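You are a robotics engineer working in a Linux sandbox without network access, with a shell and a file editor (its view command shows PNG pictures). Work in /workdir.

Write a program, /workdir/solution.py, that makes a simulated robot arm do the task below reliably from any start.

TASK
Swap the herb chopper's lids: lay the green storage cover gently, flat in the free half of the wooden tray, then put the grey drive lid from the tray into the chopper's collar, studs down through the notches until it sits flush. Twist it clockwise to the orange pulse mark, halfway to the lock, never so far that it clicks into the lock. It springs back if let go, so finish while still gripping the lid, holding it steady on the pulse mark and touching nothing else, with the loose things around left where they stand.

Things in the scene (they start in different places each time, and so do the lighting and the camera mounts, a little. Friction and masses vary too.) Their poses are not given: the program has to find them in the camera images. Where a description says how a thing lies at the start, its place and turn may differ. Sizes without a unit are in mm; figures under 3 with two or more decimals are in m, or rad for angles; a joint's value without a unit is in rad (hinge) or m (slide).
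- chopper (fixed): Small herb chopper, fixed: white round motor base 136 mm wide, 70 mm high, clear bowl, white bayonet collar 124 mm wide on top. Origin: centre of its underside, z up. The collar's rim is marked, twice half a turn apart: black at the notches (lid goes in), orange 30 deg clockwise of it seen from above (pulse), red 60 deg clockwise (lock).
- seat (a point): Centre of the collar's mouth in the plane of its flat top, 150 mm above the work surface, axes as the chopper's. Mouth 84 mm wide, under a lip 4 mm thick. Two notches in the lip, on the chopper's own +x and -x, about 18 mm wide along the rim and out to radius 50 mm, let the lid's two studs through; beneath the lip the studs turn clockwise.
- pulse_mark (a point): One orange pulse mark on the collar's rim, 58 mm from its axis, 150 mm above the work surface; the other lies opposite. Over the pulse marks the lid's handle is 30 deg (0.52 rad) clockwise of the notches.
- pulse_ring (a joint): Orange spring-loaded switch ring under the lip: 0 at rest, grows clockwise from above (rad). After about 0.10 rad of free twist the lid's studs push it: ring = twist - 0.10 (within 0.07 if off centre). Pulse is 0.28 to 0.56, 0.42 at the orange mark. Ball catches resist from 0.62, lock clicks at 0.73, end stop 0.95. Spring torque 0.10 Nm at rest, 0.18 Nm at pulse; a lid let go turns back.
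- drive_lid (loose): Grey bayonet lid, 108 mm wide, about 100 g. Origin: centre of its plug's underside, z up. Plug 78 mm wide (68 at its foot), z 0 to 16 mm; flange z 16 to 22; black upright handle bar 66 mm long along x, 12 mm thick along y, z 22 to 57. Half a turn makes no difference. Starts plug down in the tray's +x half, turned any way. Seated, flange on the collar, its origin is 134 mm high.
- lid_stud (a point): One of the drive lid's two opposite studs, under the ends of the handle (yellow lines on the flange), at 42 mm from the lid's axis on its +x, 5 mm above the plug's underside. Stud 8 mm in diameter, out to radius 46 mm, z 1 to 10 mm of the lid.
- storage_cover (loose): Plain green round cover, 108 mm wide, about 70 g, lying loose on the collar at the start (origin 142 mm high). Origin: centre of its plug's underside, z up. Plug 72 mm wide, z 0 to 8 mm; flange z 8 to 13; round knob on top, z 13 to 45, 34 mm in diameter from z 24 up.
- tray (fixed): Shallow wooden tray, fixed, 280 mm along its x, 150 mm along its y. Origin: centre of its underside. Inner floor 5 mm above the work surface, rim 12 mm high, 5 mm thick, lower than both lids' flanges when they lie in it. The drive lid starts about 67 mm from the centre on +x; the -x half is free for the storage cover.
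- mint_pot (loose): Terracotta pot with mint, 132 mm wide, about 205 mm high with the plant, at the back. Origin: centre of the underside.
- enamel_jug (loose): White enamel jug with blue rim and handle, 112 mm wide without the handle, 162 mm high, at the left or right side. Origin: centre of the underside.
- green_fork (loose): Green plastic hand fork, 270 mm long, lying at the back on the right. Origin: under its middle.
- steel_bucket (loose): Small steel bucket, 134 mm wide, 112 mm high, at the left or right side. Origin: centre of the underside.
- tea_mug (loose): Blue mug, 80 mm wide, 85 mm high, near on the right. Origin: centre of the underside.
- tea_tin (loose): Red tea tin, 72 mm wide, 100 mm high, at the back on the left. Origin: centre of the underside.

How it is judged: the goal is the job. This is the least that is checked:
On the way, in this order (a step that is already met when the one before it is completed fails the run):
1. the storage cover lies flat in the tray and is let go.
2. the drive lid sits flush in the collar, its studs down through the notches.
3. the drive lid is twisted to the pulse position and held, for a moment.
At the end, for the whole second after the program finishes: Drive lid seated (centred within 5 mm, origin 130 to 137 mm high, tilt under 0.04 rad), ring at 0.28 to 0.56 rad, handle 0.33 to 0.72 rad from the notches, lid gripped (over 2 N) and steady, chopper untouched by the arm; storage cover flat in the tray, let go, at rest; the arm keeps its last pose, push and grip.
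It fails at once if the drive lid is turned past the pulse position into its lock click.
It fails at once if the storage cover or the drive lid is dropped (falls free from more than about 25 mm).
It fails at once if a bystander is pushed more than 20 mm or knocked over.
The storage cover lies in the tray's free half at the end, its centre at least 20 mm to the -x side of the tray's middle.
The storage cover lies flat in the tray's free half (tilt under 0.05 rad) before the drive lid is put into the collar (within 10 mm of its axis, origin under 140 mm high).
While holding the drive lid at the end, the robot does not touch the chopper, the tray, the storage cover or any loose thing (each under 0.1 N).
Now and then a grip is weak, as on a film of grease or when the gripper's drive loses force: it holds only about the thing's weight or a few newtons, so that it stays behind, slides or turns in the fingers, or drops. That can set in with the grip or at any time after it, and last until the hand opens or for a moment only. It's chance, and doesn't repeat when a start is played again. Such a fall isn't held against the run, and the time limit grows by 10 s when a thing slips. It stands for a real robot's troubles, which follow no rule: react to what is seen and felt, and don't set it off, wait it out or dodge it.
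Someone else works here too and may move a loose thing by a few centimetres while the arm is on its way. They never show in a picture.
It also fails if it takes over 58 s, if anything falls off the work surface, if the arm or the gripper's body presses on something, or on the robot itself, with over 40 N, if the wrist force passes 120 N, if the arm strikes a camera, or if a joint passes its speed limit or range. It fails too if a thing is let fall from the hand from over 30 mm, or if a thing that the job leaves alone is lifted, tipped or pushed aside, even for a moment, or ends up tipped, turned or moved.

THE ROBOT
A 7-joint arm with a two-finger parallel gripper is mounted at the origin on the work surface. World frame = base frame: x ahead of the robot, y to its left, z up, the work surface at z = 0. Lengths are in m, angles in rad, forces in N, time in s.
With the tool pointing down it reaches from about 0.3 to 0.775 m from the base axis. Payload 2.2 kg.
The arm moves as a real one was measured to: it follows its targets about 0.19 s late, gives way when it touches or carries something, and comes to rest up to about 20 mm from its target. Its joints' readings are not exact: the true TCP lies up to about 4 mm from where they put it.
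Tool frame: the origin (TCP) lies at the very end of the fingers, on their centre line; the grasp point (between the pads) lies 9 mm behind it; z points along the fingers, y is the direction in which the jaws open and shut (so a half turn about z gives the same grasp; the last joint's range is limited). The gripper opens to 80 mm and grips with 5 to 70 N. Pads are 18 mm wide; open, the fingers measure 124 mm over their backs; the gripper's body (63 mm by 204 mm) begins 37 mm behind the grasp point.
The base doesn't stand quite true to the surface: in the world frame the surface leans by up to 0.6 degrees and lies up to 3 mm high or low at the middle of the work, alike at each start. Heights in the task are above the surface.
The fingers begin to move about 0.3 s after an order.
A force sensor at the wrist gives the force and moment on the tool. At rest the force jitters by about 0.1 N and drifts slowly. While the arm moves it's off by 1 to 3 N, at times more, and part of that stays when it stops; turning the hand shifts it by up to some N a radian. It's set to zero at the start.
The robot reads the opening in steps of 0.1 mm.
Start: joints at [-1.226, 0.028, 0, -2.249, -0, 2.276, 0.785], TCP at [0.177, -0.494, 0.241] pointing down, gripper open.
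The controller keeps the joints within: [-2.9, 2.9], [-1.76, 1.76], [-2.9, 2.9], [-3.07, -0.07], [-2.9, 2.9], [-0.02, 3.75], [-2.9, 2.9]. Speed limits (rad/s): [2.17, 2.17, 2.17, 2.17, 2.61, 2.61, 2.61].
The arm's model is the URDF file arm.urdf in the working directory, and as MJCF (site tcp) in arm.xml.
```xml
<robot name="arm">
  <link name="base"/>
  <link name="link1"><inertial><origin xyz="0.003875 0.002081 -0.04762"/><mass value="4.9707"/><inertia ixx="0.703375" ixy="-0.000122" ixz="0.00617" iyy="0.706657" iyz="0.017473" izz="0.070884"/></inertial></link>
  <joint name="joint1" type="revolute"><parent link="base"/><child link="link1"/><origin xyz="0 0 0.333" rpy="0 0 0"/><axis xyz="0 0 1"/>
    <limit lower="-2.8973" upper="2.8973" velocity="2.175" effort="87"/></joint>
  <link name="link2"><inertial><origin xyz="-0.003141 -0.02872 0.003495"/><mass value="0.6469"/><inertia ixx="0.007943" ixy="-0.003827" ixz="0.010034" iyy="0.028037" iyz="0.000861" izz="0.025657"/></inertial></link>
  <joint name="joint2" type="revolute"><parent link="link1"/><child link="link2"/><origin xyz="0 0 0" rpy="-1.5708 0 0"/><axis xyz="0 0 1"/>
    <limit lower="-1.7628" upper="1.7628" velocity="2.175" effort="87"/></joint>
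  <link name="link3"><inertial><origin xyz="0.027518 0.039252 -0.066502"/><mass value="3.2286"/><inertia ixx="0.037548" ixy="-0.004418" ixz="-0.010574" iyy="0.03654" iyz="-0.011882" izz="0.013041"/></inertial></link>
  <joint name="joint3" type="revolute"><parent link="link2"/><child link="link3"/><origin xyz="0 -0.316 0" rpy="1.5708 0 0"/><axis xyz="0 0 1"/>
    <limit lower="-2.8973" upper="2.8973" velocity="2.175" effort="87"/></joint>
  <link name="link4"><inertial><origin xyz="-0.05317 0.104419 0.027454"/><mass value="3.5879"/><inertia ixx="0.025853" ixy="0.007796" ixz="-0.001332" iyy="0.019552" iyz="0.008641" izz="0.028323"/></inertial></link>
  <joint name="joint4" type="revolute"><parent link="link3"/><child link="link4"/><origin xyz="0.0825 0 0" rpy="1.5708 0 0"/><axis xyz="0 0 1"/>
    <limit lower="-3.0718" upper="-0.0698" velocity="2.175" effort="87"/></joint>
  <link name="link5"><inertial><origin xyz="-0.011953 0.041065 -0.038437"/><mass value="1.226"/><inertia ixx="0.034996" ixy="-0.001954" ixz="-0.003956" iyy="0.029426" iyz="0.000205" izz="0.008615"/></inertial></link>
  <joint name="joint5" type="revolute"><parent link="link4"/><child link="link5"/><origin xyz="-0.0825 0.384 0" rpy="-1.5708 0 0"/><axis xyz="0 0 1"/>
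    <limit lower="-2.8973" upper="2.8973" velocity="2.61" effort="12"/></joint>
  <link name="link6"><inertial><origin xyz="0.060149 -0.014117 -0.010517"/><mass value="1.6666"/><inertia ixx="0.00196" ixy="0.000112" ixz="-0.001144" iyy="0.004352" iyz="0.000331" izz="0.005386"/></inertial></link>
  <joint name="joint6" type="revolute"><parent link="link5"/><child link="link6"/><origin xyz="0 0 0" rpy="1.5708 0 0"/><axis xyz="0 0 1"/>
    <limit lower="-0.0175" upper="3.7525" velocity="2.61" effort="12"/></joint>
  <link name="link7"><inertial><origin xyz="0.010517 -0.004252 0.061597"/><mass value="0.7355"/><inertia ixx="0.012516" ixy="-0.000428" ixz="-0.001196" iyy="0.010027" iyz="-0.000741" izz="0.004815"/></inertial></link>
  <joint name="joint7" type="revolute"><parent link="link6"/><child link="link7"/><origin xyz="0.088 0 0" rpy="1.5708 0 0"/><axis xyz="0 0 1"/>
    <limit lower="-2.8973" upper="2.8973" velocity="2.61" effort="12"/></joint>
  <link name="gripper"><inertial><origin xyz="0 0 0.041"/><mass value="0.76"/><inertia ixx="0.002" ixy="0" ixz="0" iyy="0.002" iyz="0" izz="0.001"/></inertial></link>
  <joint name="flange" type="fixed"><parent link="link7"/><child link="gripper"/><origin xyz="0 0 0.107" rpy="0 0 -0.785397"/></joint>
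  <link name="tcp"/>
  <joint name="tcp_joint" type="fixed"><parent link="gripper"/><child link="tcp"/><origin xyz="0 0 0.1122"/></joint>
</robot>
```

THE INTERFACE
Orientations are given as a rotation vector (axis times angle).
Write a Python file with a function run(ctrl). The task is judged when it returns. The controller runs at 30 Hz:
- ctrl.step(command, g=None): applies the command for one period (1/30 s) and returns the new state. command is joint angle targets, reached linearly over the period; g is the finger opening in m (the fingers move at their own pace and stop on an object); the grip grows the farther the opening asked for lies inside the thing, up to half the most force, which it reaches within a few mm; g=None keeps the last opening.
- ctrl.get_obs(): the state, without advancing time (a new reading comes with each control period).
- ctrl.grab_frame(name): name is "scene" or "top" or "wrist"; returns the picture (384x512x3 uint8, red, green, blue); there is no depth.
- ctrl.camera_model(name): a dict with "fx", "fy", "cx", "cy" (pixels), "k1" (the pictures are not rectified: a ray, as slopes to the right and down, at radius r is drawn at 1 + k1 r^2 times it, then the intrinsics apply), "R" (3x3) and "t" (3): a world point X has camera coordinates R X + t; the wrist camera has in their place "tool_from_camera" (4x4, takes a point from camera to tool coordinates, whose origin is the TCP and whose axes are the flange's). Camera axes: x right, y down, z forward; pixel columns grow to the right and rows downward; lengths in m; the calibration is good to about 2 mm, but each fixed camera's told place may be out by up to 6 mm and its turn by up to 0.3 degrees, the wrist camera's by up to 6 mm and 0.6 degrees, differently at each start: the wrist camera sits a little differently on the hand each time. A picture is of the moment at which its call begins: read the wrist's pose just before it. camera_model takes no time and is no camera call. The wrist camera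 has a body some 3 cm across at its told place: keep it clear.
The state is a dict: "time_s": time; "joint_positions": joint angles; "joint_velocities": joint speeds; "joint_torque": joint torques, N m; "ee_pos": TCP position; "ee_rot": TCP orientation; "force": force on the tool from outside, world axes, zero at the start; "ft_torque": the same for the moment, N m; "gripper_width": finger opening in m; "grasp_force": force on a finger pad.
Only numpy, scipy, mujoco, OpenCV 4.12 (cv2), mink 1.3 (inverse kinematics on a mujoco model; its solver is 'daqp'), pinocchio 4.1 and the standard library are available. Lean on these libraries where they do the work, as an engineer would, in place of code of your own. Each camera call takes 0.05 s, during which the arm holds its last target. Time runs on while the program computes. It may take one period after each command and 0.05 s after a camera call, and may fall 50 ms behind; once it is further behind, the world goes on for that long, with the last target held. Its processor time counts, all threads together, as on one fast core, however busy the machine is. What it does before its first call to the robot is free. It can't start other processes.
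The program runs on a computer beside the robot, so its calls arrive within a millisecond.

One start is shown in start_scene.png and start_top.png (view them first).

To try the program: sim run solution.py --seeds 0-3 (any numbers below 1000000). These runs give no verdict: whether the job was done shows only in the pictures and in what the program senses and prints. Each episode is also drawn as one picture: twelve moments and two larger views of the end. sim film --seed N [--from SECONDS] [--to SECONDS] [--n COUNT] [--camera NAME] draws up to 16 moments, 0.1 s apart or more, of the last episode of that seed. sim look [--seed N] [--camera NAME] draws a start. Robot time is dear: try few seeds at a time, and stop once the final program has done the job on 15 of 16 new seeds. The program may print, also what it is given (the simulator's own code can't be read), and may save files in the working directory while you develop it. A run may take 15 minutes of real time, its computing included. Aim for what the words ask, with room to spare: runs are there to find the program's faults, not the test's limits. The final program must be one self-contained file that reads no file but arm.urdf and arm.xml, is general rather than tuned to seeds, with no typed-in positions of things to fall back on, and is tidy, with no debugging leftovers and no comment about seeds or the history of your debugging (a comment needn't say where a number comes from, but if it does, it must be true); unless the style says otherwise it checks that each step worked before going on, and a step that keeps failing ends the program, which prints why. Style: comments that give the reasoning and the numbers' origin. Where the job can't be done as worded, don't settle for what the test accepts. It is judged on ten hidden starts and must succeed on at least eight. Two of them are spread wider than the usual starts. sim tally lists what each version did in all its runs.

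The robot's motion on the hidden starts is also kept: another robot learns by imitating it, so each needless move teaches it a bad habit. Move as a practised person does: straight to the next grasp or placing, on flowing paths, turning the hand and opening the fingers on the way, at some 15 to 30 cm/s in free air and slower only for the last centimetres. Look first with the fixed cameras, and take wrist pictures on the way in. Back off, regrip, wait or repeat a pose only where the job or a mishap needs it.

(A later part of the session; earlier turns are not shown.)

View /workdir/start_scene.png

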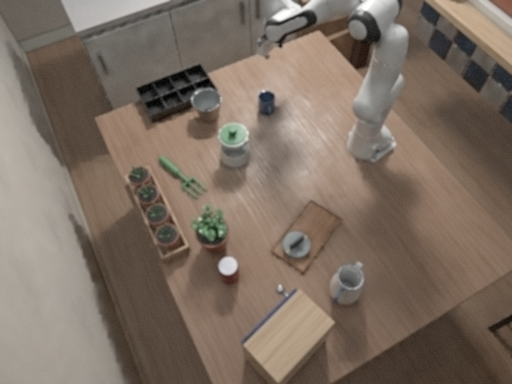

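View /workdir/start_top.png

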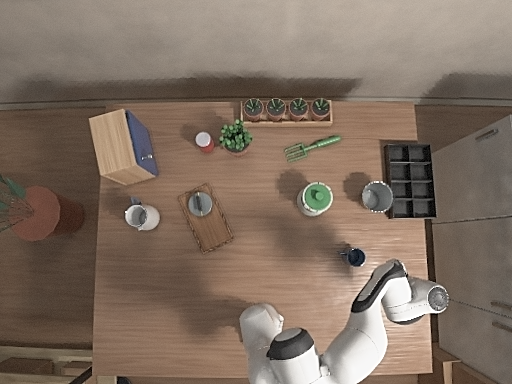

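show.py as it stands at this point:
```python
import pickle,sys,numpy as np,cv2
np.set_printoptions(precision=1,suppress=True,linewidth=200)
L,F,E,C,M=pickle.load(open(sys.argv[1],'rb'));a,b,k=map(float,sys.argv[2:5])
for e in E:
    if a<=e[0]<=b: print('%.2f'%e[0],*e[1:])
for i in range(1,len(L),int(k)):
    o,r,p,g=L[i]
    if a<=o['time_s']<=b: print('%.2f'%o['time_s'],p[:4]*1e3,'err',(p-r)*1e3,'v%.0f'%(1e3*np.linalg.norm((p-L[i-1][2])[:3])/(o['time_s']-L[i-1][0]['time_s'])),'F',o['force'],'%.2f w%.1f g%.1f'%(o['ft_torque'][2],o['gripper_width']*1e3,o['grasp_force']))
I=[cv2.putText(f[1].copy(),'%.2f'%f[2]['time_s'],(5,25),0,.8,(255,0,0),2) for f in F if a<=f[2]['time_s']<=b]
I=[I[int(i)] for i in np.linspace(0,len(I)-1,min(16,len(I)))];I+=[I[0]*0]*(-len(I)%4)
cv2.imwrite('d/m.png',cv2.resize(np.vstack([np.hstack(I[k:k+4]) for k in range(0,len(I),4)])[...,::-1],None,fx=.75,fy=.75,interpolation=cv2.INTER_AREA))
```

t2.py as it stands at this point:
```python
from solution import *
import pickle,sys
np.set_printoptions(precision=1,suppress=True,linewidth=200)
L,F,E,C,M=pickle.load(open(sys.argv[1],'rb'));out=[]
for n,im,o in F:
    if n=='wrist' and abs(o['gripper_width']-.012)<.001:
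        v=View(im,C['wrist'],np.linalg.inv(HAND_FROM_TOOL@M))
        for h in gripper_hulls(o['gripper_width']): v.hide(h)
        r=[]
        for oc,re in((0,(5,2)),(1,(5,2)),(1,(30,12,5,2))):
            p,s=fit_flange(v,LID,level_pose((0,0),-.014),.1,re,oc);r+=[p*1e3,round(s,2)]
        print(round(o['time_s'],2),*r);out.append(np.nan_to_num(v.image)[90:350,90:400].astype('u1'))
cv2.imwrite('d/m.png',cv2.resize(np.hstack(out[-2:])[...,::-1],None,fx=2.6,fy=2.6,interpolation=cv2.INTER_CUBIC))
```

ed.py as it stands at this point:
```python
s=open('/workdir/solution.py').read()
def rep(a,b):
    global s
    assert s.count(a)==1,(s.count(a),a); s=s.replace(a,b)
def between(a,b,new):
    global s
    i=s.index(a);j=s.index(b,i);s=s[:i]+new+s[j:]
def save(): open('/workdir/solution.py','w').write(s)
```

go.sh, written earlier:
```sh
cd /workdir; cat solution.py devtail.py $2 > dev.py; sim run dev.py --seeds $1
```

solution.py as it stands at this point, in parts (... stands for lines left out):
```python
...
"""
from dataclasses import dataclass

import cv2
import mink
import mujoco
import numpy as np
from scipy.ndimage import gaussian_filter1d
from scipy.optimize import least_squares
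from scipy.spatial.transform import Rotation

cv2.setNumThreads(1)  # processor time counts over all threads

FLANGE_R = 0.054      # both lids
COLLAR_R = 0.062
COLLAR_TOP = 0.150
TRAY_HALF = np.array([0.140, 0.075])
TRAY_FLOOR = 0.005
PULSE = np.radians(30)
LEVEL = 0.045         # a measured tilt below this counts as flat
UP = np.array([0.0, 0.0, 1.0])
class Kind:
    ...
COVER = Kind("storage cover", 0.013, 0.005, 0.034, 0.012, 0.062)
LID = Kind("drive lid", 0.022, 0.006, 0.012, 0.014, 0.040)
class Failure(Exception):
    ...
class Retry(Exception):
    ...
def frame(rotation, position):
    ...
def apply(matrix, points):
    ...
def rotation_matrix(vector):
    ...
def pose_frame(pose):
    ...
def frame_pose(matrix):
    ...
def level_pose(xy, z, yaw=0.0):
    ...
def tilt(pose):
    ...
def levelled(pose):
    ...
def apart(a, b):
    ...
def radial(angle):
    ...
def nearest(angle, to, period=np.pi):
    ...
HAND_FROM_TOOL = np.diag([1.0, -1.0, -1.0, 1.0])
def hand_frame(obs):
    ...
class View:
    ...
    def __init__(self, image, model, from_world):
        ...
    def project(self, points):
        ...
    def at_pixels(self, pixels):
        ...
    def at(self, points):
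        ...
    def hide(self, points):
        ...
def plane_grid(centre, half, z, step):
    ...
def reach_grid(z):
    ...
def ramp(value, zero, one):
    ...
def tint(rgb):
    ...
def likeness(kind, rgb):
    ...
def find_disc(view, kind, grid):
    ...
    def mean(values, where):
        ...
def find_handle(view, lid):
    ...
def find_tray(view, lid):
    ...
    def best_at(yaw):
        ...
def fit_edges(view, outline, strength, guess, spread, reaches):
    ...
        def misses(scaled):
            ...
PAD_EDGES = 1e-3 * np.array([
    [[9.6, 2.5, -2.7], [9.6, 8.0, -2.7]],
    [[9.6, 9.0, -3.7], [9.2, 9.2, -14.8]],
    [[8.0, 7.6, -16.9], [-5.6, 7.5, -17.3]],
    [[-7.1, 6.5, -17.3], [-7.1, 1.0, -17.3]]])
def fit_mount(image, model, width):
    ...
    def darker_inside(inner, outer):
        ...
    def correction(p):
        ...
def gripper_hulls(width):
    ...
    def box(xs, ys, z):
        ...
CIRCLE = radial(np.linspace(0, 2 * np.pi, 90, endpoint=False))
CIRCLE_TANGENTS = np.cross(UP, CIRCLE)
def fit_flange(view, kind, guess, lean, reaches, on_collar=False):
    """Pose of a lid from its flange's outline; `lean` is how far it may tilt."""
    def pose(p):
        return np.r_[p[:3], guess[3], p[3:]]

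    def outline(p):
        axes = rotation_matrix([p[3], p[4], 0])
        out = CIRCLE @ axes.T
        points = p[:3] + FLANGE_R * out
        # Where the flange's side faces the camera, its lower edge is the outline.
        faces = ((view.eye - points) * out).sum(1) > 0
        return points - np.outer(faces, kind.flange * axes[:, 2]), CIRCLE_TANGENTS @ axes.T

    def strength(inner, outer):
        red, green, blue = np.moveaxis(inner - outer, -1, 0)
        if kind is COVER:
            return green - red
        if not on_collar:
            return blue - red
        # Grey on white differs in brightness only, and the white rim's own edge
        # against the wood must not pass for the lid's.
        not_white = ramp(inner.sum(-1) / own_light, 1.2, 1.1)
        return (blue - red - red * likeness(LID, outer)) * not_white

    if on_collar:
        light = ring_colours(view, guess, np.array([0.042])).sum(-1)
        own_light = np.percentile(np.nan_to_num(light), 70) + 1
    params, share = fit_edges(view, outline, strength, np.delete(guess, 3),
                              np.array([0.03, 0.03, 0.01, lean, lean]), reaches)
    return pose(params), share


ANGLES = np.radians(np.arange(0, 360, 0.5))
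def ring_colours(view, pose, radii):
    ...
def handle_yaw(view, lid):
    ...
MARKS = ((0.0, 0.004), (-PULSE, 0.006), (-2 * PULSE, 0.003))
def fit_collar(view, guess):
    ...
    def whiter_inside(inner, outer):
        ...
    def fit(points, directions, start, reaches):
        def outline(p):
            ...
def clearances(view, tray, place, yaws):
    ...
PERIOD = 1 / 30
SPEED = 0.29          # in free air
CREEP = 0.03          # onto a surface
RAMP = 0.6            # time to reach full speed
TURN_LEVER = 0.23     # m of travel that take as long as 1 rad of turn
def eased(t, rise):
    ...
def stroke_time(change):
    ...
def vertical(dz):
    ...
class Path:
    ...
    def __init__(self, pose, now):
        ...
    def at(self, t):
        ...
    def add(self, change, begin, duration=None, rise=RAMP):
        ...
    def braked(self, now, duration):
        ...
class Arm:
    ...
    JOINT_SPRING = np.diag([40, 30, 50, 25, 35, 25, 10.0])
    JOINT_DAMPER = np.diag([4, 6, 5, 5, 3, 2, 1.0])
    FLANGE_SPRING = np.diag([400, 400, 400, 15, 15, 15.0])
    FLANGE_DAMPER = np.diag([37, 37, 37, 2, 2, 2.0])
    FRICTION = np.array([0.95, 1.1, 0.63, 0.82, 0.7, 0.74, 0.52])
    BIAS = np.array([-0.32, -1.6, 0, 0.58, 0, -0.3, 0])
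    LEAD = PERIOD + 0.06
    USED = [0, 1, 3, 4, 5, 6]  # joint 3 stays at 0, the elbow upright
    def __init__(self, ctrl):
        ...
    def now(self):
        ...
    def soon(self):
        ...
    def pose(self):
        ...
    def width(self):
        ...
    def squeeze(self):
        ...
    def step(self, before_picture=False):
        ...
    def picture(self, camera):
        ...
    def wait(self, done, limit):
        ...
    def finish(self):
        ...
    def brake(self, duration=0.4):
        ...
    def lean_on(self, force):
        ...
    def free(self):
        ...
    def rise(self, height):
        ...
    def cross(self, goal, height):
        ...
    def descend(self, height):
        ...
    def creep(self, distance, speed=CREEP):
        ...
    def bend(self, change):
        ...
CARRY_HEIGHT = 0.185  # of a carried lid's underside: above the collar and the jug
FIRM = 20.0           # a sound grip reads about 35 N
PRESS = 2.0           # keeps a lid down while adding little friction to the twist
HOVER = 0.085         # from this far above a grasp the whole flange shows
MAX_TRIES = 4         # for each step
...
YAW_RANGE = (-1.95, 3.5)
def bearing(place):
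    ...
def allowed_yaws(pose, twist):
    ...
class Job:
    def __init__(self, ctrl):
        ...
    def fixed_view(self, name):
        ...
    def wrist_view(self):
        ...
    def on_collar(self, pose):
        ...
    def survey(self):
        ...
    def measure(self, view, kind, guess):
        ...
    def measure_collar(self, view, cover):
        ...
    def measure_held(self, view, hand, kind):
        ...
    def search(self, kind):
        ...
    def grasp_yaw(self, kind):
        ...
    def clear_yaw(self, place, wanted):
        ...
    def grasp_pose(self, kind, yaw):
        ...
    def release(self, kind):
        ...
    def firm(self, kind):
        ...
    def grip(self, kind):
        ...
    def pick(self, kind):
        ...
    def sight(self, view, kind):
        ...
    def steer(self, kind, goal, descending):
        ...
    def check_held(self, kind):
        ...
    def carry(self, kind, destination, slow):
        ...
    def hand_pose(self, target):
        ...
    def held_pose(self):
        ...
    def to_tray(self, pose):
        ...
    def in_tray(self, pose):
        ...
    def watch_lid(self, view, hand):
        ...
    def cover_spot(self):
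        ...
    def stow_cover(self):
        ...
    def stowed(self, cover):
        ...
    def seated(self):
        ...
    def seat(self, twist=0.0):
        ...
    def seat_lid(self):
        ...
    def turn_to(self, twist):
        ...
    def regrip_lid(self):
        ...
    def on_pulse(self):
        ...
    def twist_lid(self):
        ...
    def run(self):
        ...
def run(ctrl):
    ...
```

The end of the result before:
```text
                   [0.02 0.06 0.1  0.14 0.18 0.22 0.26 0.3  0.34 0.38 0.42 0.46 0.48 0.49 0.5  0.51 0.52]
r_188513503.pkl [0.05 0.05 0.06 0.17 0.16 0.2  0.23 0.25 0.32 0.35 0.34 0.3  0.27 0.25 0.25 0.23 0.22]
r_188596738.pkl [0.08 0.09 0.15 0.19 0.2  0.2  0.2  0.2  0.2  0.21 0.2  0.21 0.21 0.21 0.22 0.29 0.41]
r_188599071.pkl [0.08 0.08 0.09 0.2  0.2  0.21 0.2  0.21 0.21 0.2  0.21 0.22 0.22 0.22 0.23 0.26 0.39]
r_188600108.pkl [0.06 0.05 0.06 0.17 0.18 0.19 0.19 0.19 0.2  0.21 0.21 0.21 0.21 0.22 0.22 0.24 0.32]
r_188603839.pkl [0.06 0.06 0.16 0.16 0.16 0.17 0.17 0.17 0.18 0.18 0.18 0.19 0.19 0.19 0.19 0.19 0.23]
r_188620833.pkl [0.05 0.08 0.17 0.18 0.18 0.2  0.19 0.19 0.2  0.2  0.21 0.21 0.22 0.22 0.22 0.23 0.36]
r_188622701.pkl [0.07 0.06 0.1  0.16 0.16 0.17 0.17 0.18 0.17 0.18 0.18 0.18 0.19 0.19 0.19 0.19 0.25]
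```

```bash
cd /workdir; cat > inj.py <<'E'
_tt=Job.turn_to
Job.turn_to=lambda s,t:_tt(s,t*.8)
Job.on_pulse=lambda s:True
E
sh go.sh 0 inj.py | grep end; sed -i 's/if e\[1\]\[0\]==.\*.:/if e[1][0]=="*" and e[1]!="*survey":/' devtail.py; sh go.sh 7-14 | grep -v drawn | cut -c1-170
```

```text
    15.2 *end [   1.1    0.    -1.9 -423.4   -1.5   -1.5] F [-1.  -2.3  1.8] T [-353.4  357.9  191.4] 35.0 11.8
seed 7: ran (17.05 s, 0.12 s of it while the program computed)
  peaks (forces smoothed over 0.04 s; joint_speed as a share of its limit): {'wrist_N': 7.0, 'joint_speed': 0.42}
  printed:
    d/r_188693571.pkl mount [0.8 2.5 3.1] 0.92
    4.1 *grip [ 0.7  1.2 11.3] 33.2 31.4 in tray [ 33.9 337.2]
    7.3 *down [ 482.8 -156.8   17.5 -367.3   -0.7   -0.3] held [ -0.7   0.1 -10.3   0.   -0.   -0. ]
    8.3 *stowed [17.7 -5.1 13.3] [-73.1  -0.1]
    10.2 *grip [-0.4 -0.3 13.5] 11.8 35.0 in tray [ 56.9 -13.3]
    13.8 *down [ 0.1  1.1 -2.3 -3.6  2.1 -1.5] held [ -0.1   0.2 -13.4   0.   -0.   -0. ]
    15.8 *end [   0.8    0.4   -1.9 -524.2    2.5   -2.9] F [2.6 1.7 0.4] T [ 361.3 -601.7  320.4] 35.1 11.8
seed 8: ran (15.75 s, 0.1 s of it while the program computed)
  peaks (forces smoothed over 0.04 s; joint_speed as a share of its limit): {'wrist_N': 5.45, 'joint_speed': 0.73}
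  printed:
    d/r_188701642.pkl mount [2.4 2.9 2.8] 0.94
    3.3 *grip [ 0.8  0.6 11.1] 33.2 33.3 in tray [ -31.  -220.2]
    6.1 *down [ 511.4  114.3   17.1 -935.8    0.3   -0.7] held [-0.6 -0.2 -9.3  0.  -0.  -0. ]
    7.0 *stowed [18.3 -7.4  8.6] [-71.6   3.5]
    8.9 *grip [-0.2 -0.7 13.5] 11.8 35.0 in tray [ 60. -11.]
    12.4 *down [ 0.1 -0.5 -2.1  2.7 -0.2 -1. ] held [ -2.    0.1 -13.8   0.   -0.   -0. ]
    14.4 *end [   0.4    1.1   -1.6 -525.    -0.2   -2.1] F [ 0.4 -0.3  3.1] T [-197.1  257.2  383.1] 35.1 11.8
seed 9: ran (18.37 s, 0.09 s of it while the program computed)
  peaks (forces smoothed over 0.04 s; joint_speed as a share of its limit): {'wrist_N': 6.91, 'joint_speed': 0.66}
  printed:
    d/r_188708979.pkl mount [ 1.  -1.7  3.2] 0.91
    4.6 *grip [ 0.7  1.4 11.5] 33.2 34.5 in tray [284.8 360.3]
    8.4 *down [ 399.7 -195.2   18.3 1800.6   -1.7   -2.5] held [-1.7  0.2 -9.9  0.  -0.  -0. ]
    9.4 *stowed [19.4  9.  11.1] [-89.6  -1.4]
    11.2 *grip [ 0.1  0.9 13.4] 11.8 35.0 in tray [25.8 -7.1]
    15.1 *down [ 0.5  1.  -1.  -2.   0.3 -1.7] held [ -1.4   0.1 -13.7   0.    0.   -0. ]
    17.1 *end [   1.3    0.5   -0.3 -525.5   -0.9   -2.9] F [1.2 0.5 2.2] T [ -39.  -246.7  219.4] 35.1 11.8
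seed 10: ran (16.72 s, 0.09 s of it while the program computed)
  peaks (forces smoothed over 0.04 s; joint_speed as a share of its limit): {'wrist_N': 6.58, 'joint_speed': 0.42}
  printed:
    d/r_188692365.pkl mount [ 4.6  4.4 -1.1] 0.98
    3.4 *grip [ 1.2  1.  12. ] 33.2 34.4 in tray [ -21.6 -385.9]
    6.9 *down [442.7 189.1  17.4 262.6   1.7  -3.6] held [ -1.   -0.  -10.8   0.   -0.   -0. ]
    7.8 *stowed [17.7  2.5 -0.8] [-83.   -6.3]
    9.7 *grip [-0.1 -0.5 13.6] 11.8 35.0 in tray [34.1 15.1]
    13.4 *down [ 0.5 -0.9 -2.   1.2 -1.5 -1.3] held [ -0.3   0.2 -14.    0.   -0.   -0. ]
    15.4 *end [   1.2   -0.2   -1.6 -525.3   -1.3   -3.2] F [ 1.  -1.8  1.4] T [-524.6 -202.3  371.2] 35.1 11.8
seed 11: ran (16.35 s, 0.1 s of it while the program computed)
  peaks (forces smoothed over 0.04 s; joint_speed as a share of its limit): {'wrist_N': 6.61, 'joint_speed': 0.45}
  printed:
    d/r_188730030.pkl mount [ 5.7 -0.8 -0.1] 1.0
    3.1 *grip [ 1.   0.1 11.1] 33.2 32.8 in tray [ 162.1 -331.3]
    6.6 *down [350.  143.7  17.6  87.7   2.   -4.3] held [-0.4 -0.  -8.7  0.  -0.  -0. ]
    7.6 *stowed [20.1 -4.6 13.6] [-69.6   1.8]
    9.5 *grip [ 0.6  0.7 13.3] 11.9 34.8 in tray [63.6 11. ]
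    13.1 *down [ 0.2 -1.2 -2.2  1.  -1.2 -1.3] held [ -1.3   0.2 -12.9   0.   -0.   -0. ]
    15.1 *end [   2.1   -0.1   -0.5 -527.9   -2.1   -3.9] F [ 0.2 -1.4  1. ] T [-354.7   24.9  218. ] 34.7 11.9
seed 12: ran (17.92 s, 0.11 s of it while the program computed)
  peaks (forces smoothed over 0.04 s; joint_speed as a share of its limit): {'wrist_N': 7.27, 'joint_speed': 0.64}
  printed:
    d/r_188722784.pkl mount [-1.3  1.   5.2] 0.92
    4.3 *grip [ 0.6  1.7 11.5] 33.2 34.8 in tray [-166.4  407.8]
    7.8 *down [ 440.1 -161.1   17.9 1604.8   -1.3   -1.5] held [ -1.    0.3 -10.8   0.    0.   -0. ]
    8.8 *stowed [18.1 -7.6  9.8] [-68.3  -0.7]
    10.7 *grip [-0.5 -0.6 13.5] 11.8 35.0 in tray [64.8 -4.8]
    14.6 *down [-0.1  0.9 -1.9 -2.8  1.1  0.2] held [  2.   -0.3 -14.    0.    0.    0. ]
    16.6 *end [   1.7   -0.9   -1.6 -525.3    1.    -1.3] F [ 0.5 -1.2  1.8] T [-346.7  -42.2  239.6] 35.0 11.8
seed 13: ran (17.89 s, 0.11 s of it while the program computed)
  peaks (forces smoothed over 0.04 s; joint_speed as a share of its limit): {'wrist_N': 6.54, 'joint_speed': 0.6}
  printed:
    d/r_188730852.pkl mount [ 1.2 -2.2  4.2] 0.97
    4.1 *grip [ 0.4  1.2 10.8] 33.2 31.7 in tray [-329.4  326.4]
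    7.6 *down [ 534.7 -217.9   17.7 1410.7   -1.    -1.4] held [ -0.8   0.3 -10.2   0.   -0.   -0. ]
    8.6 *stowed [17.9  1.8 -1.9] [-67.9   3.8]
    10.5 *grip [-0.5 -0.5 13.6] 11.8 35.0 in tray [ 63.2 -13.5]
    14.6 *down [-0.1  0.8 -1.3  0.9  1.1 -0.6] held [  1.    0.2 -14.    0.   -0.    0. ]
    16.6 *end [   0.9   -0.1   -0.7 -528.     1.3   -1.7] F [ 1.7 -0.9  1.8] T [-305.7  -16.4  266.8] 35.0 11.8
seed 14: ran (18.12 s, 0.11 s of it while the program computed)
  peaks (forces smoothed over 0.04 s; joint_speed as a share of its limit): {'wrist_N': 8.27, 'joint_speed': 0.42}
  printed:
    13.3 s: the drive lid is not held true: gripping again
    d/r_188736914.pkl mount [ 3.4 -0.8  2.9] 1.0
    3.8 *grip [ 0.6  1.5 11.2] 33.2 29.9 in tray [ 29.9 341.8]
    7.1 *down [ 422.9 -251.7   18.3  116.5   -1.5   -1.8] held [ -0.7   0.1 -10.1   0.    0.   -0. ]
    8.1 *stowed [18.6  1.2  0.5] [-87.6  -1.2]
    9.9 *grip [-0.   1.  13.4] 11.8 35.0 in tray [30.2 12.6]
    13.3 *down [ 0.3  1.2  2.9 -0.7  2.2 -2. ] held [ 0.2 -0.  -9.2  0.   0.   0. ]
    14.9 *grip [-0.2  0.6 13.2] 11.8 35.0 in tray [ 28.8 340.9]
    16.8 *end [   0.5    0.4   -1.4 -521.6    1.2   -1.7] F [0.9 2.4 1.6] T [ 318.7 -216.3  433.8] 35.2 11.8
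8 run
```

```bash
cd /workdir; sed -i 's/t\*.8/t*1.22/' inj.py; sh go.sh 0 inj.py | grep -v grip; python show.py $(ls -t d/r_*|head -1) 14.2 15.1 1 | cut -c1-150; python show.py d/r_188736914.pkl 11 17 5 | cut -c1-150
```

View /workdir/d/m.png

```text
seed 0: ran (16.8 s, 0.1 s of it while the program computed)
  peaks (forces smoothed over 0.04 s; joint_speed as a share of its limit): {'wrist_N': 7.15, 'joint_speed': 0.54}
  printed:
    d/r_188771142.pkl mount [ 4.  -1.3  3.6] 0.95
    6.4 *down [ 448.5  146.2   17.4 1265.3    0.7   -1. ] held [-0.4 -0.  -9.9  0.  -0.  -0. ]
    7.3 *stowed [17.5 -4.3 10.4] [-64.2   1. ]
    13.4 *down [-0.1 -1.  -2.4  2.3 -0.9 -0.3] held [  0.4   0.3 -14.4   0.   -0.   -0. ]
    15.5 *end [   1.2   -0.1   -1.9 -626.5   -1.5   -1.5] F [-0.3 -1.6  1. ] T [-203.7  147.1 1067.6] 38.8 12.5
seed 0 drawn, picture: /workdir/pics/film_26_0.png
1 run
14.20 [ 488.4 -312.6  170.6 2158.8] err [ 0.8  0.4  0.4  9.5 -1.5 -1.5] v1 F [ 0.1 -1.4  2.7] 0.20 w11.8 g35.0
14.23 [ 488.4 -312.5  170.6 2127.2] err [ 0.8  0.4  0.3  8.6 -1.5 -1.5] v1 F [-0.4 -1.6  2.3] 0.21 w11.8 g35.0
14.27 [ 488.4 -312.5  170.6 2095.5] err [ 0.9  0.4  0.4  7.6 -1.4 -1.6] v1 F [-0.4 -2.6  2.1] 0.21 w11.8 g35.0
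14.30 [ 488.4 -312.5  170.6 2063.9] err [ 0.9  0.4  0.4  6.6 -1.5 -1.6] v0 F [-0.4 -1.7  2.2] 0.22 w11.8 g35.0
14.33 [ 488.4 -312.6  170.6 2032.6] err [ 0.9  0.4  0.4  5.7 -1.5 -1.5] v1 F [-0.7 -2.1  2.4] 0.21 w11.8 g35.0
14.37 [ 488.4 -312.5  170.6 2001.9] err [ 1.   0.4  0.4  4.8 -1.5 -1.6] v1 F [-1.2 -2.2  1.8] 0.22 w11.8 g35.0
14.40 [ 488.4 -312.5  170.6 1972.3] err [ 1.   0.4  0.4  3.7 -1.5 -1.5] v1 F [-0.8 -3.2  1.4] 0.22 w11.8 g35.0
14.43 [ 488.4 -312.6  170.6 1944. ] err [ 1.   0.4  0.4  2.4 -1.4 -1.5] v1 F [-1.5 -2.   0.6] 0.22 w11.8 g35.0
14.47 [ 488.4 -312.6  170.6 1917.9] err [ 1.   0.4  0.4  1.5 -1.5 -1.5] v0 F [-1.4 -2.1  1.7] 0.35 w11.9 g35.1
14.50 [ 488.4 -312.6  170.6 1895.5] err [ 1.   0.4  0.4  2.1 -1.5 -1.5] v1 F [-1.3 -1.7  1.4] 0.61 w11.9 g35.5
14.53 [ 488.4 -312.6  170.6 1877.4] err [ 1.   0.3  0.4  4.6 -1.5 -1.5] v1 F [-0.9 -2.1  0.9] 0.77 w12.0 g36.0
14.57 [ 488.4 -312.6  170.6 1862.4] err [ 1.   0.3  0.4  7.9 -1.5 -1.5] v1 F [-1.  -2.8  0.6] 0.89 w12.1 g36.6
14.60 [ 488.4 -312.6  170.6 1850.2] err [ 1.   0.4  0.3 11.4 -1.5 -1.5] v1 F [-0.7 -2.3  0.2] 0.97 w12.1 g37.2
14.63 [ 488.4 -312.6  170.6 1839.7] err [ 1.   0.3  0.4 13.9 -1.5 -1.5] v2 F [-1.1 -0.9  0.5] 0.80 w12.3 g36.6
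14.67 [ 488.4 -312.6  170.6 1829.3] err [ 1.   0.4  0.4 14.2 -1.5 -1.5] v1 F [-0.9 -0.9  1.3] 0.89 w12.4 g37.3
14.70 [ 488.4 -312.6  170.6 1820.7] err [ 1.   0.4  0.4 13.9 -1.5 -1.5] v0 F [-0.4 -1.3  0.4] 0.96 w12.4 g37.8
14.73 [ 488.4 -312.6  170.6 1814.2] err [ 1.   0.3  0.4 13.4 -1.5 -1.5] v1 F [-0.6 -1.5  0.8] 0.99 w12.5 g38.3
14.77 [ 488.4 -312.6  170.6 1809.5] err [ 1.1  0.4  0.4 12.9 -1.5 -1.5] v1 F [-0.1 -1.4  0.3] 1.05 w12.5 g38.5
14.80 [ 488.4 -312.6  170.6 1806.6] err [ 1.   0.4  0.4 12.4 -1.5 -1.5] v1 F [-0.5 -1.5  0.9] 1.04 w12.5 g38.8
14.83 [ 488.4 -312.6  170.6 1805.3] err [ 1.1  0.4  0.4 12.3 -1.5 -1.5] v1 F [-0.3 -1.6  0.2] 1.07 w12.5 g38.8
14.87 [ 488.4 -312.6  170.6 1804.9] err [ 1.   0.4  0.4 12.3 -1.5 -1.5] v1 F [-0.  -1.6 -0.3] 1.07 w12.5 g38.8
14.90 [ 488.4 -312.6  170.6 1804.9] err [ 1.1  0.3  0.4 12.3 -1.5 -1.6] v1 F [-0.1 -1.7 -0. ] 1.07 w12.5 g38.8
14.93 [ 488.4 -312.6  170.6 1805. ] err [ 1.   0.4  0.4 12.3 -1.5 -1.5] v1 F [ 0.1 -1.7 -0. ] 1.07 w12.5 g38.8
14.97 [ 488.4 -312.6  170.6 1804.9] err [ 1.   0.3  0.4 12.3 -1.5 -1.5] v1 F [ 0.  -1.7 -0. ] 1.07 w12.5 g38.8
15.00 [ 488.4 -312.6  170.6 1804.9] err [ 1.   0.3  0.3 12.3 -1.5 -1.5] v1 F [ 0.1 -1.7 -0.3] 1.07 w12.5 g38.8
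15.03 [ 488.4 -312.6  170.6 1804.9] err [ 1.   0.3  0.4 12.3 -1.5 -1.5] v1 F [ 0.2 -1.7 -0.3] 1.07 w12.5 g38.8
15.07 [ 488.4 -312.6  170.6 1805. ] err [ 1.   0.4  0.4 12.3 -1.5 -1.5] v1 F [ 0.1 -1.6 -0.4] 1.07 w12.5 g38.8
15.10 [ 488.4 -312.6  170.6 1805. ] err [ 1.1  0.4  0.4 12.4 -1.5 -1.6] v1 F [ 0.1 -1.5  0. ] 1.06 w12.5 g38.8
11.36 held [ -0.3   0.2 -13.3   0.   -0.   -0. ] True
11.74 held [ 0.2 -0.  -9.2  0.   0.   0. ] True
12.12 held [ 0.2 -0.  -9.2  0.   0.   0. ] False
13.26 *down [ 0.3  1.2  2.9 -0.7  2.2 -2. ] held [ 0.2 -0.  -9.2  0.   0.   0. ]
13.34 held [   0.     0.1  -16.2    0.   -33.6 -103.8] True
14.91 *grip [-0.2  0.6 13.2] 11.8 35.0 in tray [ 28.8 340.9]
16.82 held [  0.6   0.  -14.7   0.   -0.   -0. ] True
16.82 *end [   0.5    0.4   -1.4 -521.6    1.2   -1.7] F [0.9 2.4 1.6] T [ 318.7 -216.3  433.8] 35.2 11.8
11.01 [ 529.9 -201.4  210.2 -197. ] err [-2.5 -2.1 -0.4  6.1  3.3  3.7] v178 F [1.2 0.4 0.8] 0.01 w11.8 g35.0
11.18 [ 525.1 -170.8  220.9 -133. ] err [-0.1 -3.6  1.  -0.8  3.2  3.7] v235 F [ 0.6 -1.4  1. ] -0.01 w11.8 g35.0
11.39 [ 511.9 -109.5  220.1    0.3] err [ 0.  -1.6 -0.2  1.   3.   3.8] v309 F [-0.1 -1.3  0.5] -0.01 w11.8 g35.0
11.56 [499.9 -60.2 219.9 104. ] err [-1.4  0.6 -0.4  0.3  2.5  2.5] v283 F [-0.3  0.2 -1.3] -0.00 w11.8 g35.0
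11.78 [485.9  -2.2 221.2 238.9] err [-1.6 -2.5  0.9 -0.6  2.2  0.1] v283 F [ 0.4 -2.2 -1.3] -0.01 w11.8 g35.0
11.94 [475.3  46.2 220.3 342.3] err [-1.5 -0.8  1.  -0.5  2.2  0. ] v281 F [ 0.2  1.3 -0.9] -0.00 w11.8 g35.0
12.16 [465.   92.3 216.3 441.3] err [-1.3  0.5  0.1 -0.8  2.1  0.6] v180 F [-0.5  1.2 -1.5] 0.01 w11.8 g35.0
12.32 [461.9 107.9 213.5 475. ] err [-1.4  2.7  1.1  3.   1.9  1.3] v67 F [0.  1.2 0.2] 0.01 w11.8 g35.0
12.49 [462.  109.  197.2 477.2] err [-1.   2.4  1.9  2.2  1.9  0.7] v109 F [ 0.   0.1 -1.8] -0.00 w11.8 g35.0
12.66 [462.2 108.6 185.2 476.3] err [-0.8  2.  -0.4  1.2  2.1 -0.5] v46 F [-0.1 -0.1 -0.9] 0.01 w11.8 g35.0
12.82 [462.8 108.2 179.6 475.2] err [-0.2  1.6 -1.   0.1  1.7  0.9] v29 F [ 0.3  0.7 -0.7] -0.01 w11.8 g35.0
12.99 [463.3 108.1 175.5 474.6] err [ 0.4  1.4 -0.1 -0.5  1.8  0.6] v24 F [-0.2  0.8 -0.6] -0.00 w11.8 g35.0
13.16 [463.  107.9 170.9 474.5] err [ 0.   1.3  0.4 -0.6  1.9 -0. ] v31 F [ 0.2  0.6 -0.7] -0.01 w11.8 g35.0
13.38 [463.4 107.9 169.2 474.3] err [ 0.1  0.  -0.  -0.7  2.3 -2.5] v1 F [-1.4  0.3  4.2] -0.00 w11.8 g35.0
13.54 [463.3 107.9 169.2 474.4] err [ 0.1  0.  -0.  -0.7  2.3 -2.5] v1 F [-1.2  0.3  4.2] -0.01 w11.8 g35.0
13.71 [463.3 107.9 169.2 474.3] err [ 0.1  0.  -0.  -0.8  2.3 -2.5] v1 F [-1.1  0.3  4. ] -0.00 w11.8 g35.0
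13.88 [463.3 107.9 169.2 474.3] err [ 0.1  0.  -0.  -0.8  2.3 -2.5] v1 F [-1.1  0.3  4.2] -0.00 w11.8 g35.0
14.04 [463.3 107.9 169.1 474.4] err [ 0.1  0.  -0.  -0.7  2.3 -2.5] v1 F [-1.1  0.4  4. ] -0.01 w11.8 g35.0
14.21 [463.3 107.9 169.1 474.3] err [ 0.1 -0.  -0.1 -0.7  2.3 -2.3] v2 F [-0.2  0.4 -0.2] -0.00 w15.1 g0.0
14.38 [463.3 107.9 169.1 474.3] err [ 0.  -0.  -0.1 -0.8  2.3 -2.3] v1 F [-0.   0.5  0. ] -0.01 w30.8 g0.0
14.54 [463.2 107.6 169.6 475. ] err [ 0.   0.5 -0.8 -0.1  1.5 -2.3] v9 F [-0.4  0.  -0.4] -0.00 w39.7 g0.0
14.71 [463.  107.3 170.3 474.6] err [-0.2  0.6 -0.8 -0.5  1.3 -1.6] v1 F [-0.1 -0.  -0. ] -0.01 w30.7 g0.0
14.88 [463.  107.3 170.3 474.5] err [-0.2  0.6 -0.8 -0.6  1.3 -1.6] v1 F [ 0.1  0.2 -0.1] -0.01 w14.4 g0.0
15.04 [463.  107.3 170.3 474.7] err [-0.  -0.  -0.  -0.2  1.2 -1.6] v0 F [-0.   0.1 -0.3] -0.00 w11.8 g35.0
15.21 [463.  107.3 170.3 464. ] err [-0.  -0.  -0.   9.8  1.2 -1.5] v1 F [-0.2  0.4  0. ] 0.03 w11.8 g35.0
15.38 [463.  107.3 170.3 388. ] err [-0.  -0.  -0.  13.4  1.2 -1.6] v0 F [ 0.4 -0.  -0.1] 0.02 w11.8 g35.0
15.54 [463.  107.1 170.3 252.3] err [ 0.  -0.2 -0.  14.7  1.2 -1.6] v1 F [ 1.5 -0.3  0.4] 0.16 w11.8 g35.0
15.71 [463.1 107.1 170.3 100.4] err [ 0.  -0.2 -0.   9.7  1.2 -1.6] v1 F [0.3 1.2 1. ] 0.20 w11.8 g35.0
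15.88 [463.1 107.1 170.3  -7.8] err [ 0.1 -0.2 -0.   1.9  1.2 -1.6] v0 F [0.8 1.9 1.5] 0.22 w11.8 g35.1
16.04 [463.1 107.1 170.3 -46.1] err [ 0.1 -0.2  0.   0.3  1.2 -1.7] v1 F [0.6 2.4 1.7] 0.43 w11.8 g35.2
16.21 [463.1 107.1 170.3 -46.6] err [ 0.1 -0.2  0.   1.9  1.2 -1.7] v1 F [1.  2.5 1.4] 0.43 w11.8 g35.2
16.38 [463.1 107.1 170.3 -46.6] err [ 0.1 -0.2  0.   1.9  1.2 -1.6] v0 F [1.  2.3 1.5] 0.43 w11.8 g35.2
16.54 [463.1 107.1 170.3 -46.6] err [ 0.1 -0.2  0.   1.9  1.2 -1.6] v1 F [0.9 2.3 1.7] 0.44 w11.8 g35.2
16.71 [463.1 107.1 170.3 -46.6] err [ 0.1 -0.2  0.   1.9  1.2 -1.7] v1 F [1.  2.6 1.5] 0.43 w11.8 g35.2
Traceback (most recent call last):
  File "/workdir/show.py", line 10, in <module>
    I=[I[int(i)] for i in np.linspace(0,len(I)-1,min(16,len(I)))];I+=[I[0]*0]*(-len(I)%4)
                                                                      ~^^^
IndexError: list index out of range
```

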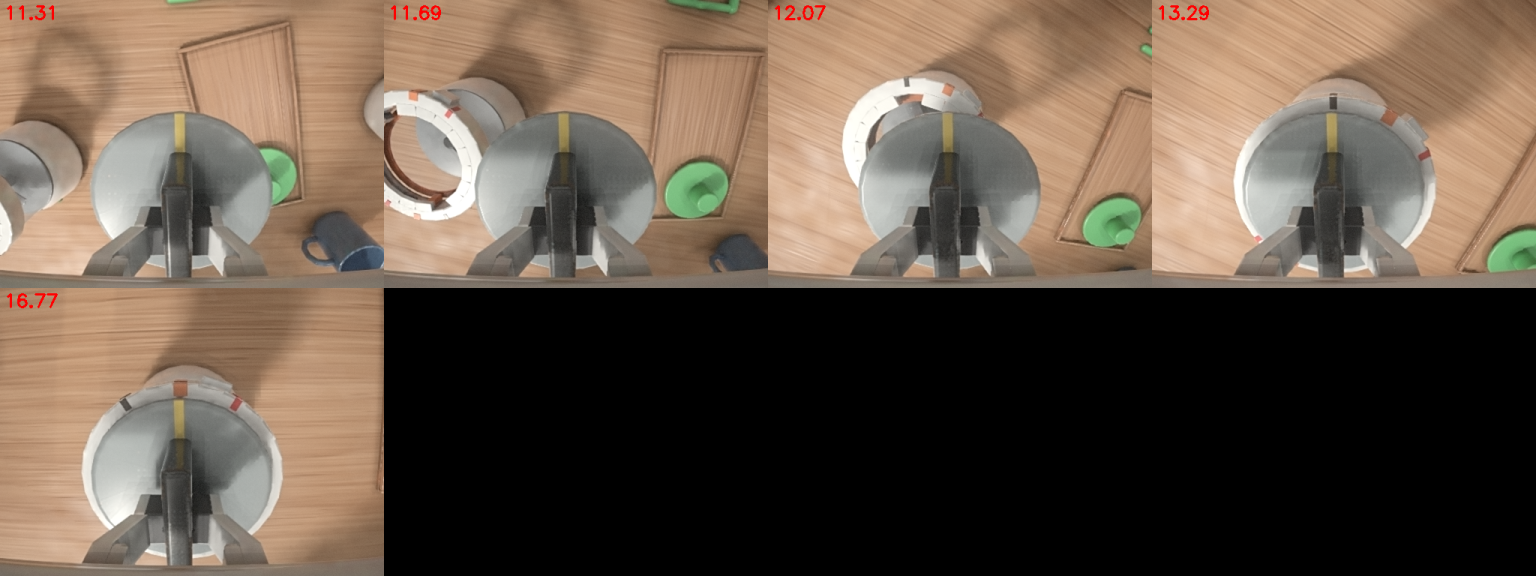

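```bash
cd /workdir; python - <<'E'
import pickle,cv2,numpy as np
def g(f,t):
    F=pickle.load(open(f,'rb'))[1];return min(F,key=lambda x:abs(x[2]['time_s']-t))[1]
z=lambda im,x,y:cv2.resize(im[y:y+190,x:x+190],None,fx=4,fy=4,interpolation=cv2.INTER_CUBIC)
cv2.imwrite('d/m.png',np.vstack([np.hstack([z(g('d/r_188513503.pkl',11.06),250,10),z(g('d/r_188736914.pkl',11.69),0,110)]),np.hstack([z(g('d/r_188771142.pkl',99),150,60),z(g('d/r_188596738.pkl',99),150,60)])])[...,::-1])
E
python t2.py d/r_188736914.pkl 2>&1 >/dev/null --version; true; python - <<'E'
import pickle,cv2,numpy as np
def g(f,t):
    F=pickle.load(open('/workdir/'+f,'rb'))[1];return min(F,key=lambda x:abs(x[2]['time_s']-t))[1]
z=lambda im,x,y:cv2.resize(im[y:y+190,x:x+190],None,fx=4,fy=4,interpolation=cv2.INTER_CUBIC)
cv2.imwrite('/workdir/d/m2.png',np.vstack([np.hstack([z(g('d/r_188513503.pkl',11.06),250,10),z(g('d/r_188736914.pkl',11.69),0,110)]),np.hstack([z(g('d/r_188771142.pkl',99),150,60),z(g('d/r_188596738.pkl',99),150,60)])])[...,::-1])
E
```

View /workdir/d/m2.png

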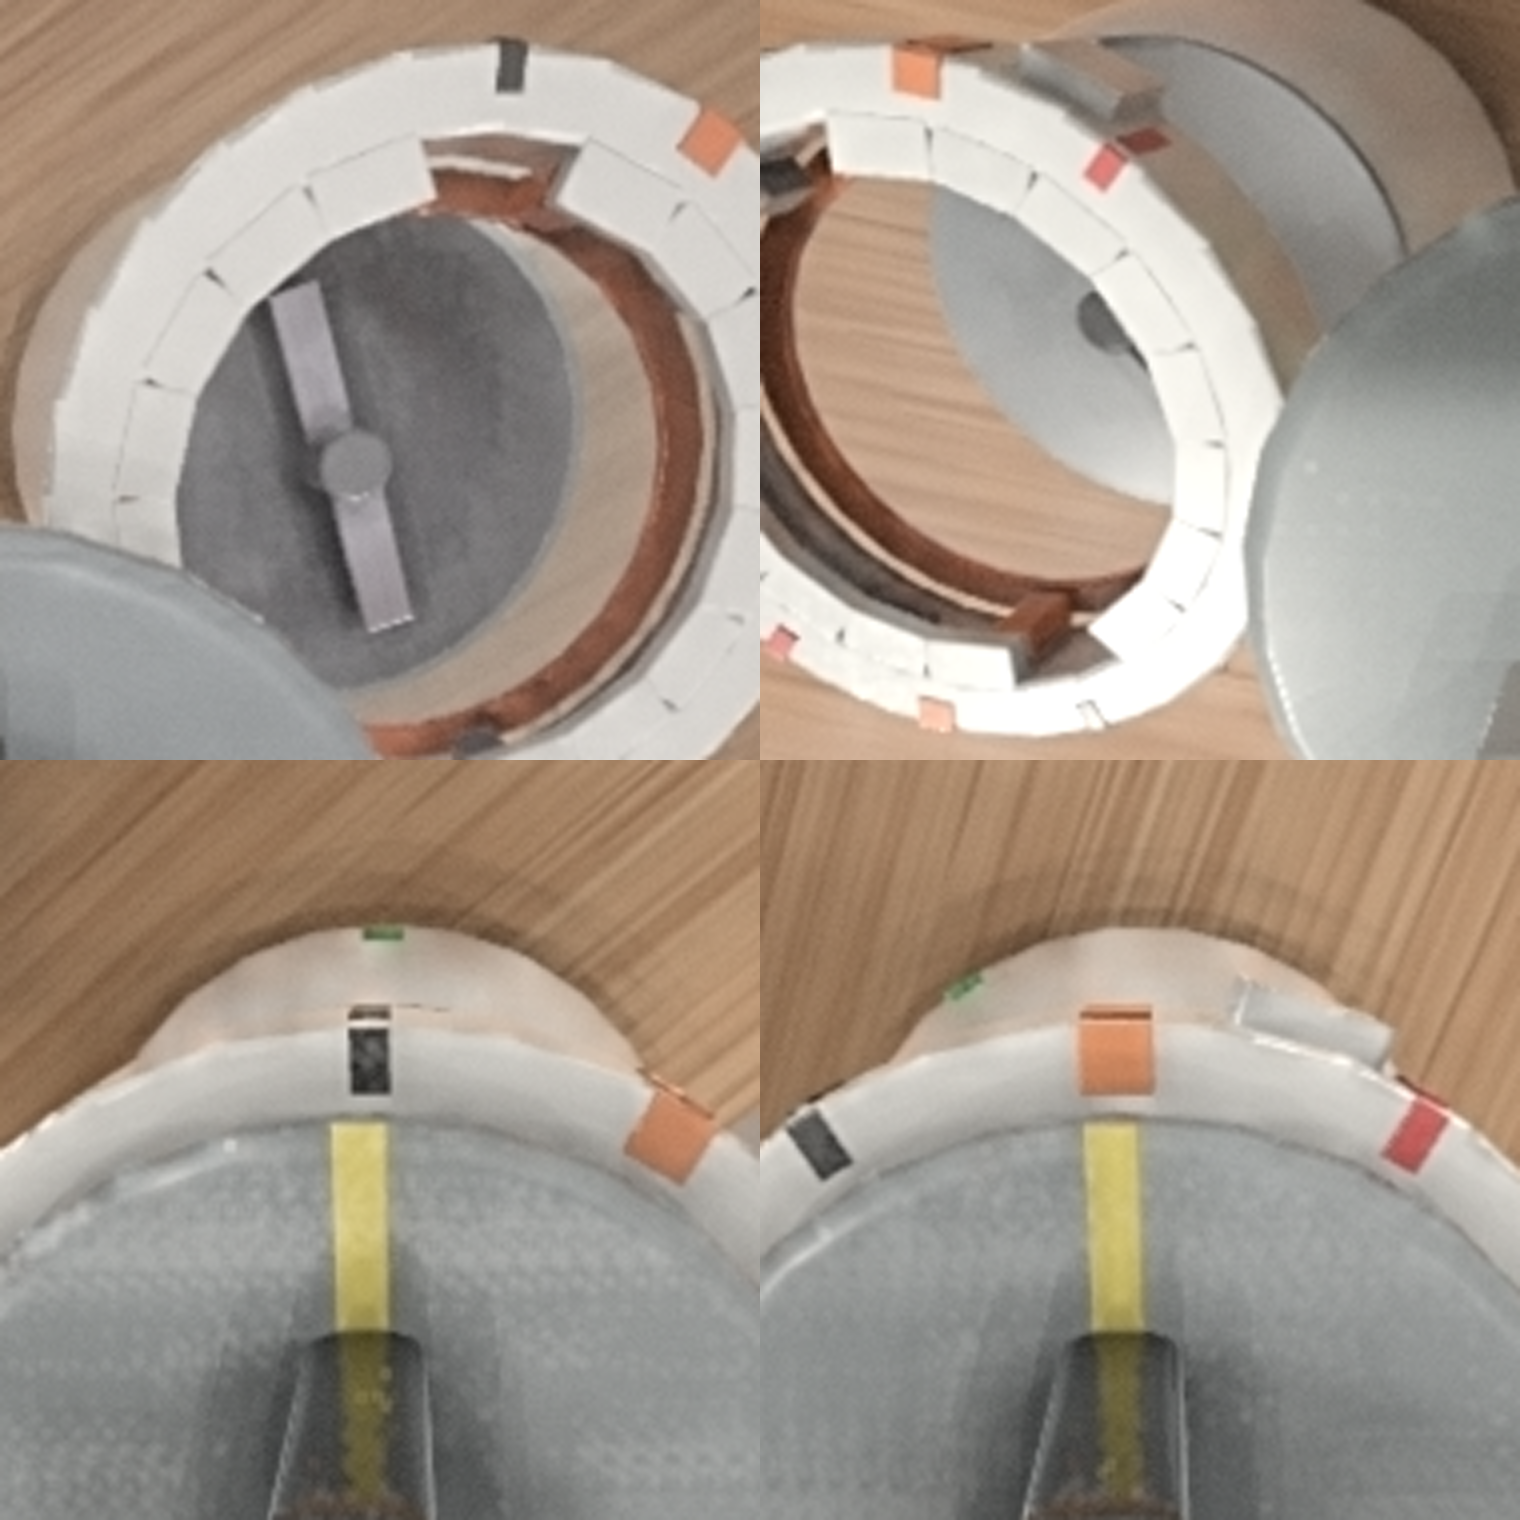

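```bash
cd /workdir; cat > t4.py <<'E'
from solution import *
import pickle,glob
np.set_printoptions(precision=1,suppress=True,linewidth=200)
rg=np.random.default_rng(0);R={0:[],1:[]};W={0:[],1:[]}
for f in sorted(glob.glob('d/r_*'))[:17]:
  L,F,E,C,M=pickle.load(open(f,'rb'));ref=None;col=[e[2] for e in E if e[1]=='collar'][-1]/1e3
  for n,im,o in F:
    if n=='wrist' and abs(o['gripper_width']-.012)<.001:
        v=View(im,C['wrist'],np.linalg.inv(HAND_FROM_TOOL@M))
        for h in gripper_hulls(o['gripper_width']): v.hide(h)
        oc=int(apart(o['ee_pos'],col)<.16)
        if ref is None: ref=levelled(fit_flange(v,LID,level_pose((0,0),-.014),.1,(8,5,2))[0])
        p,s=fit_flange(v,LID,ref,.1,(5,2),oc);R[oc].append(np.r_[(p-ref)*1e3,s*100])
        if abs(p-ref)[:3].max()>.002 or s<.65 or tilt(p)>.07: print(f,round(o['time_s'],2),oc,R[oc][-1])
        p,s=fit_flange(v,LID,ref+rg.uniform(-1,1,6)*[.005,0,.01,0,0,.2],.1,(30,12,5,2),oc);W[oc].append((abs(p-ref)[:3].max()<.003 and tilt(p)<.1,s>.55))
for k in R:
    r=np.array(R[k]);w=np.array(W[k]);print(k,len(r),r.mean(0),r.std(0),'wide good',(w[:,0]&w[:,1]).sum(),'wrong accepted',(~w[:,0]&w[:,1]).sum())
E
python t4.py; python - <<'E'
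from ed import *
between("        light = ring_colours(view, guess","    params, share = fit_edges(view, outline, strength","""        # Glare and shadow vary round the lid, so each edge point has its own grey.
        light = np.nan_to_num(ring_colours(view, guess, np.array([0.045])).sum(-1))
        own_light = maximum_filter1d(light, 40, mode="wrap").T[::len(ANGLES) // len(CIRCLE)] + 1
""")
rep("import gaussian_filter1d","import gaussian_filter1d, maximum_filter1d")
save()
E
echo; python t4.py
```

```text
d/r_188599071.pkl 16.18 1 [  0.1  -0.1  -0.6   0.  -19.8 -24.7  60. ]
d/r_188620833.pkl 14.78 1 [  0.2   0.3   0.5   0.  -33.6  15.7  60. ]
d/r_188708979.pkl 13.32 1 [ -0.1  -0.1   1.6   0.   44.7 -32.8  63.8]
d/r_188736914.pkl 11.69 1 [ 0.5 -0.1  4.   0.  80.5 27.9 67.8]
d/r_188736914.pkl 12.07 1 [ 0.3 -0.2  3.5  0.  86.8  4.2 52.5]
d/r_188736914.pkl 13.29 1 [   0.4   -0.    -3.4    0.   -35.9 -122.6   55.7]
0 72 [  0.   -0.    0.    0.    0.5 -15.9  88.8] [0.1 0.1 0.1 0.  7.3 9.2 6.9] wide good 72 wrong accepted 0
1 68 [  0.1  -0.   -0.2   0.   -1.4 -17.2  82.6] [ 0.2  0.2  0.9  0.  20.2 22.2 10.9] wide good 63 wrong accepted 2

0 72 [  0.   -0.    0.    0.    0.5 -15.9  88.8] [0.1 0.1 0.1 0.  7.3 9.2 6.9] wide good 72 wrong accepted 0
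1 68 [  0.1  -0.1  -0.4   0.   -2.2 -16.4  85.4] [ 0.2  0.2  0.4  0.   9.9 17.2  8.1] wide good 65 wrong accepted 2
```

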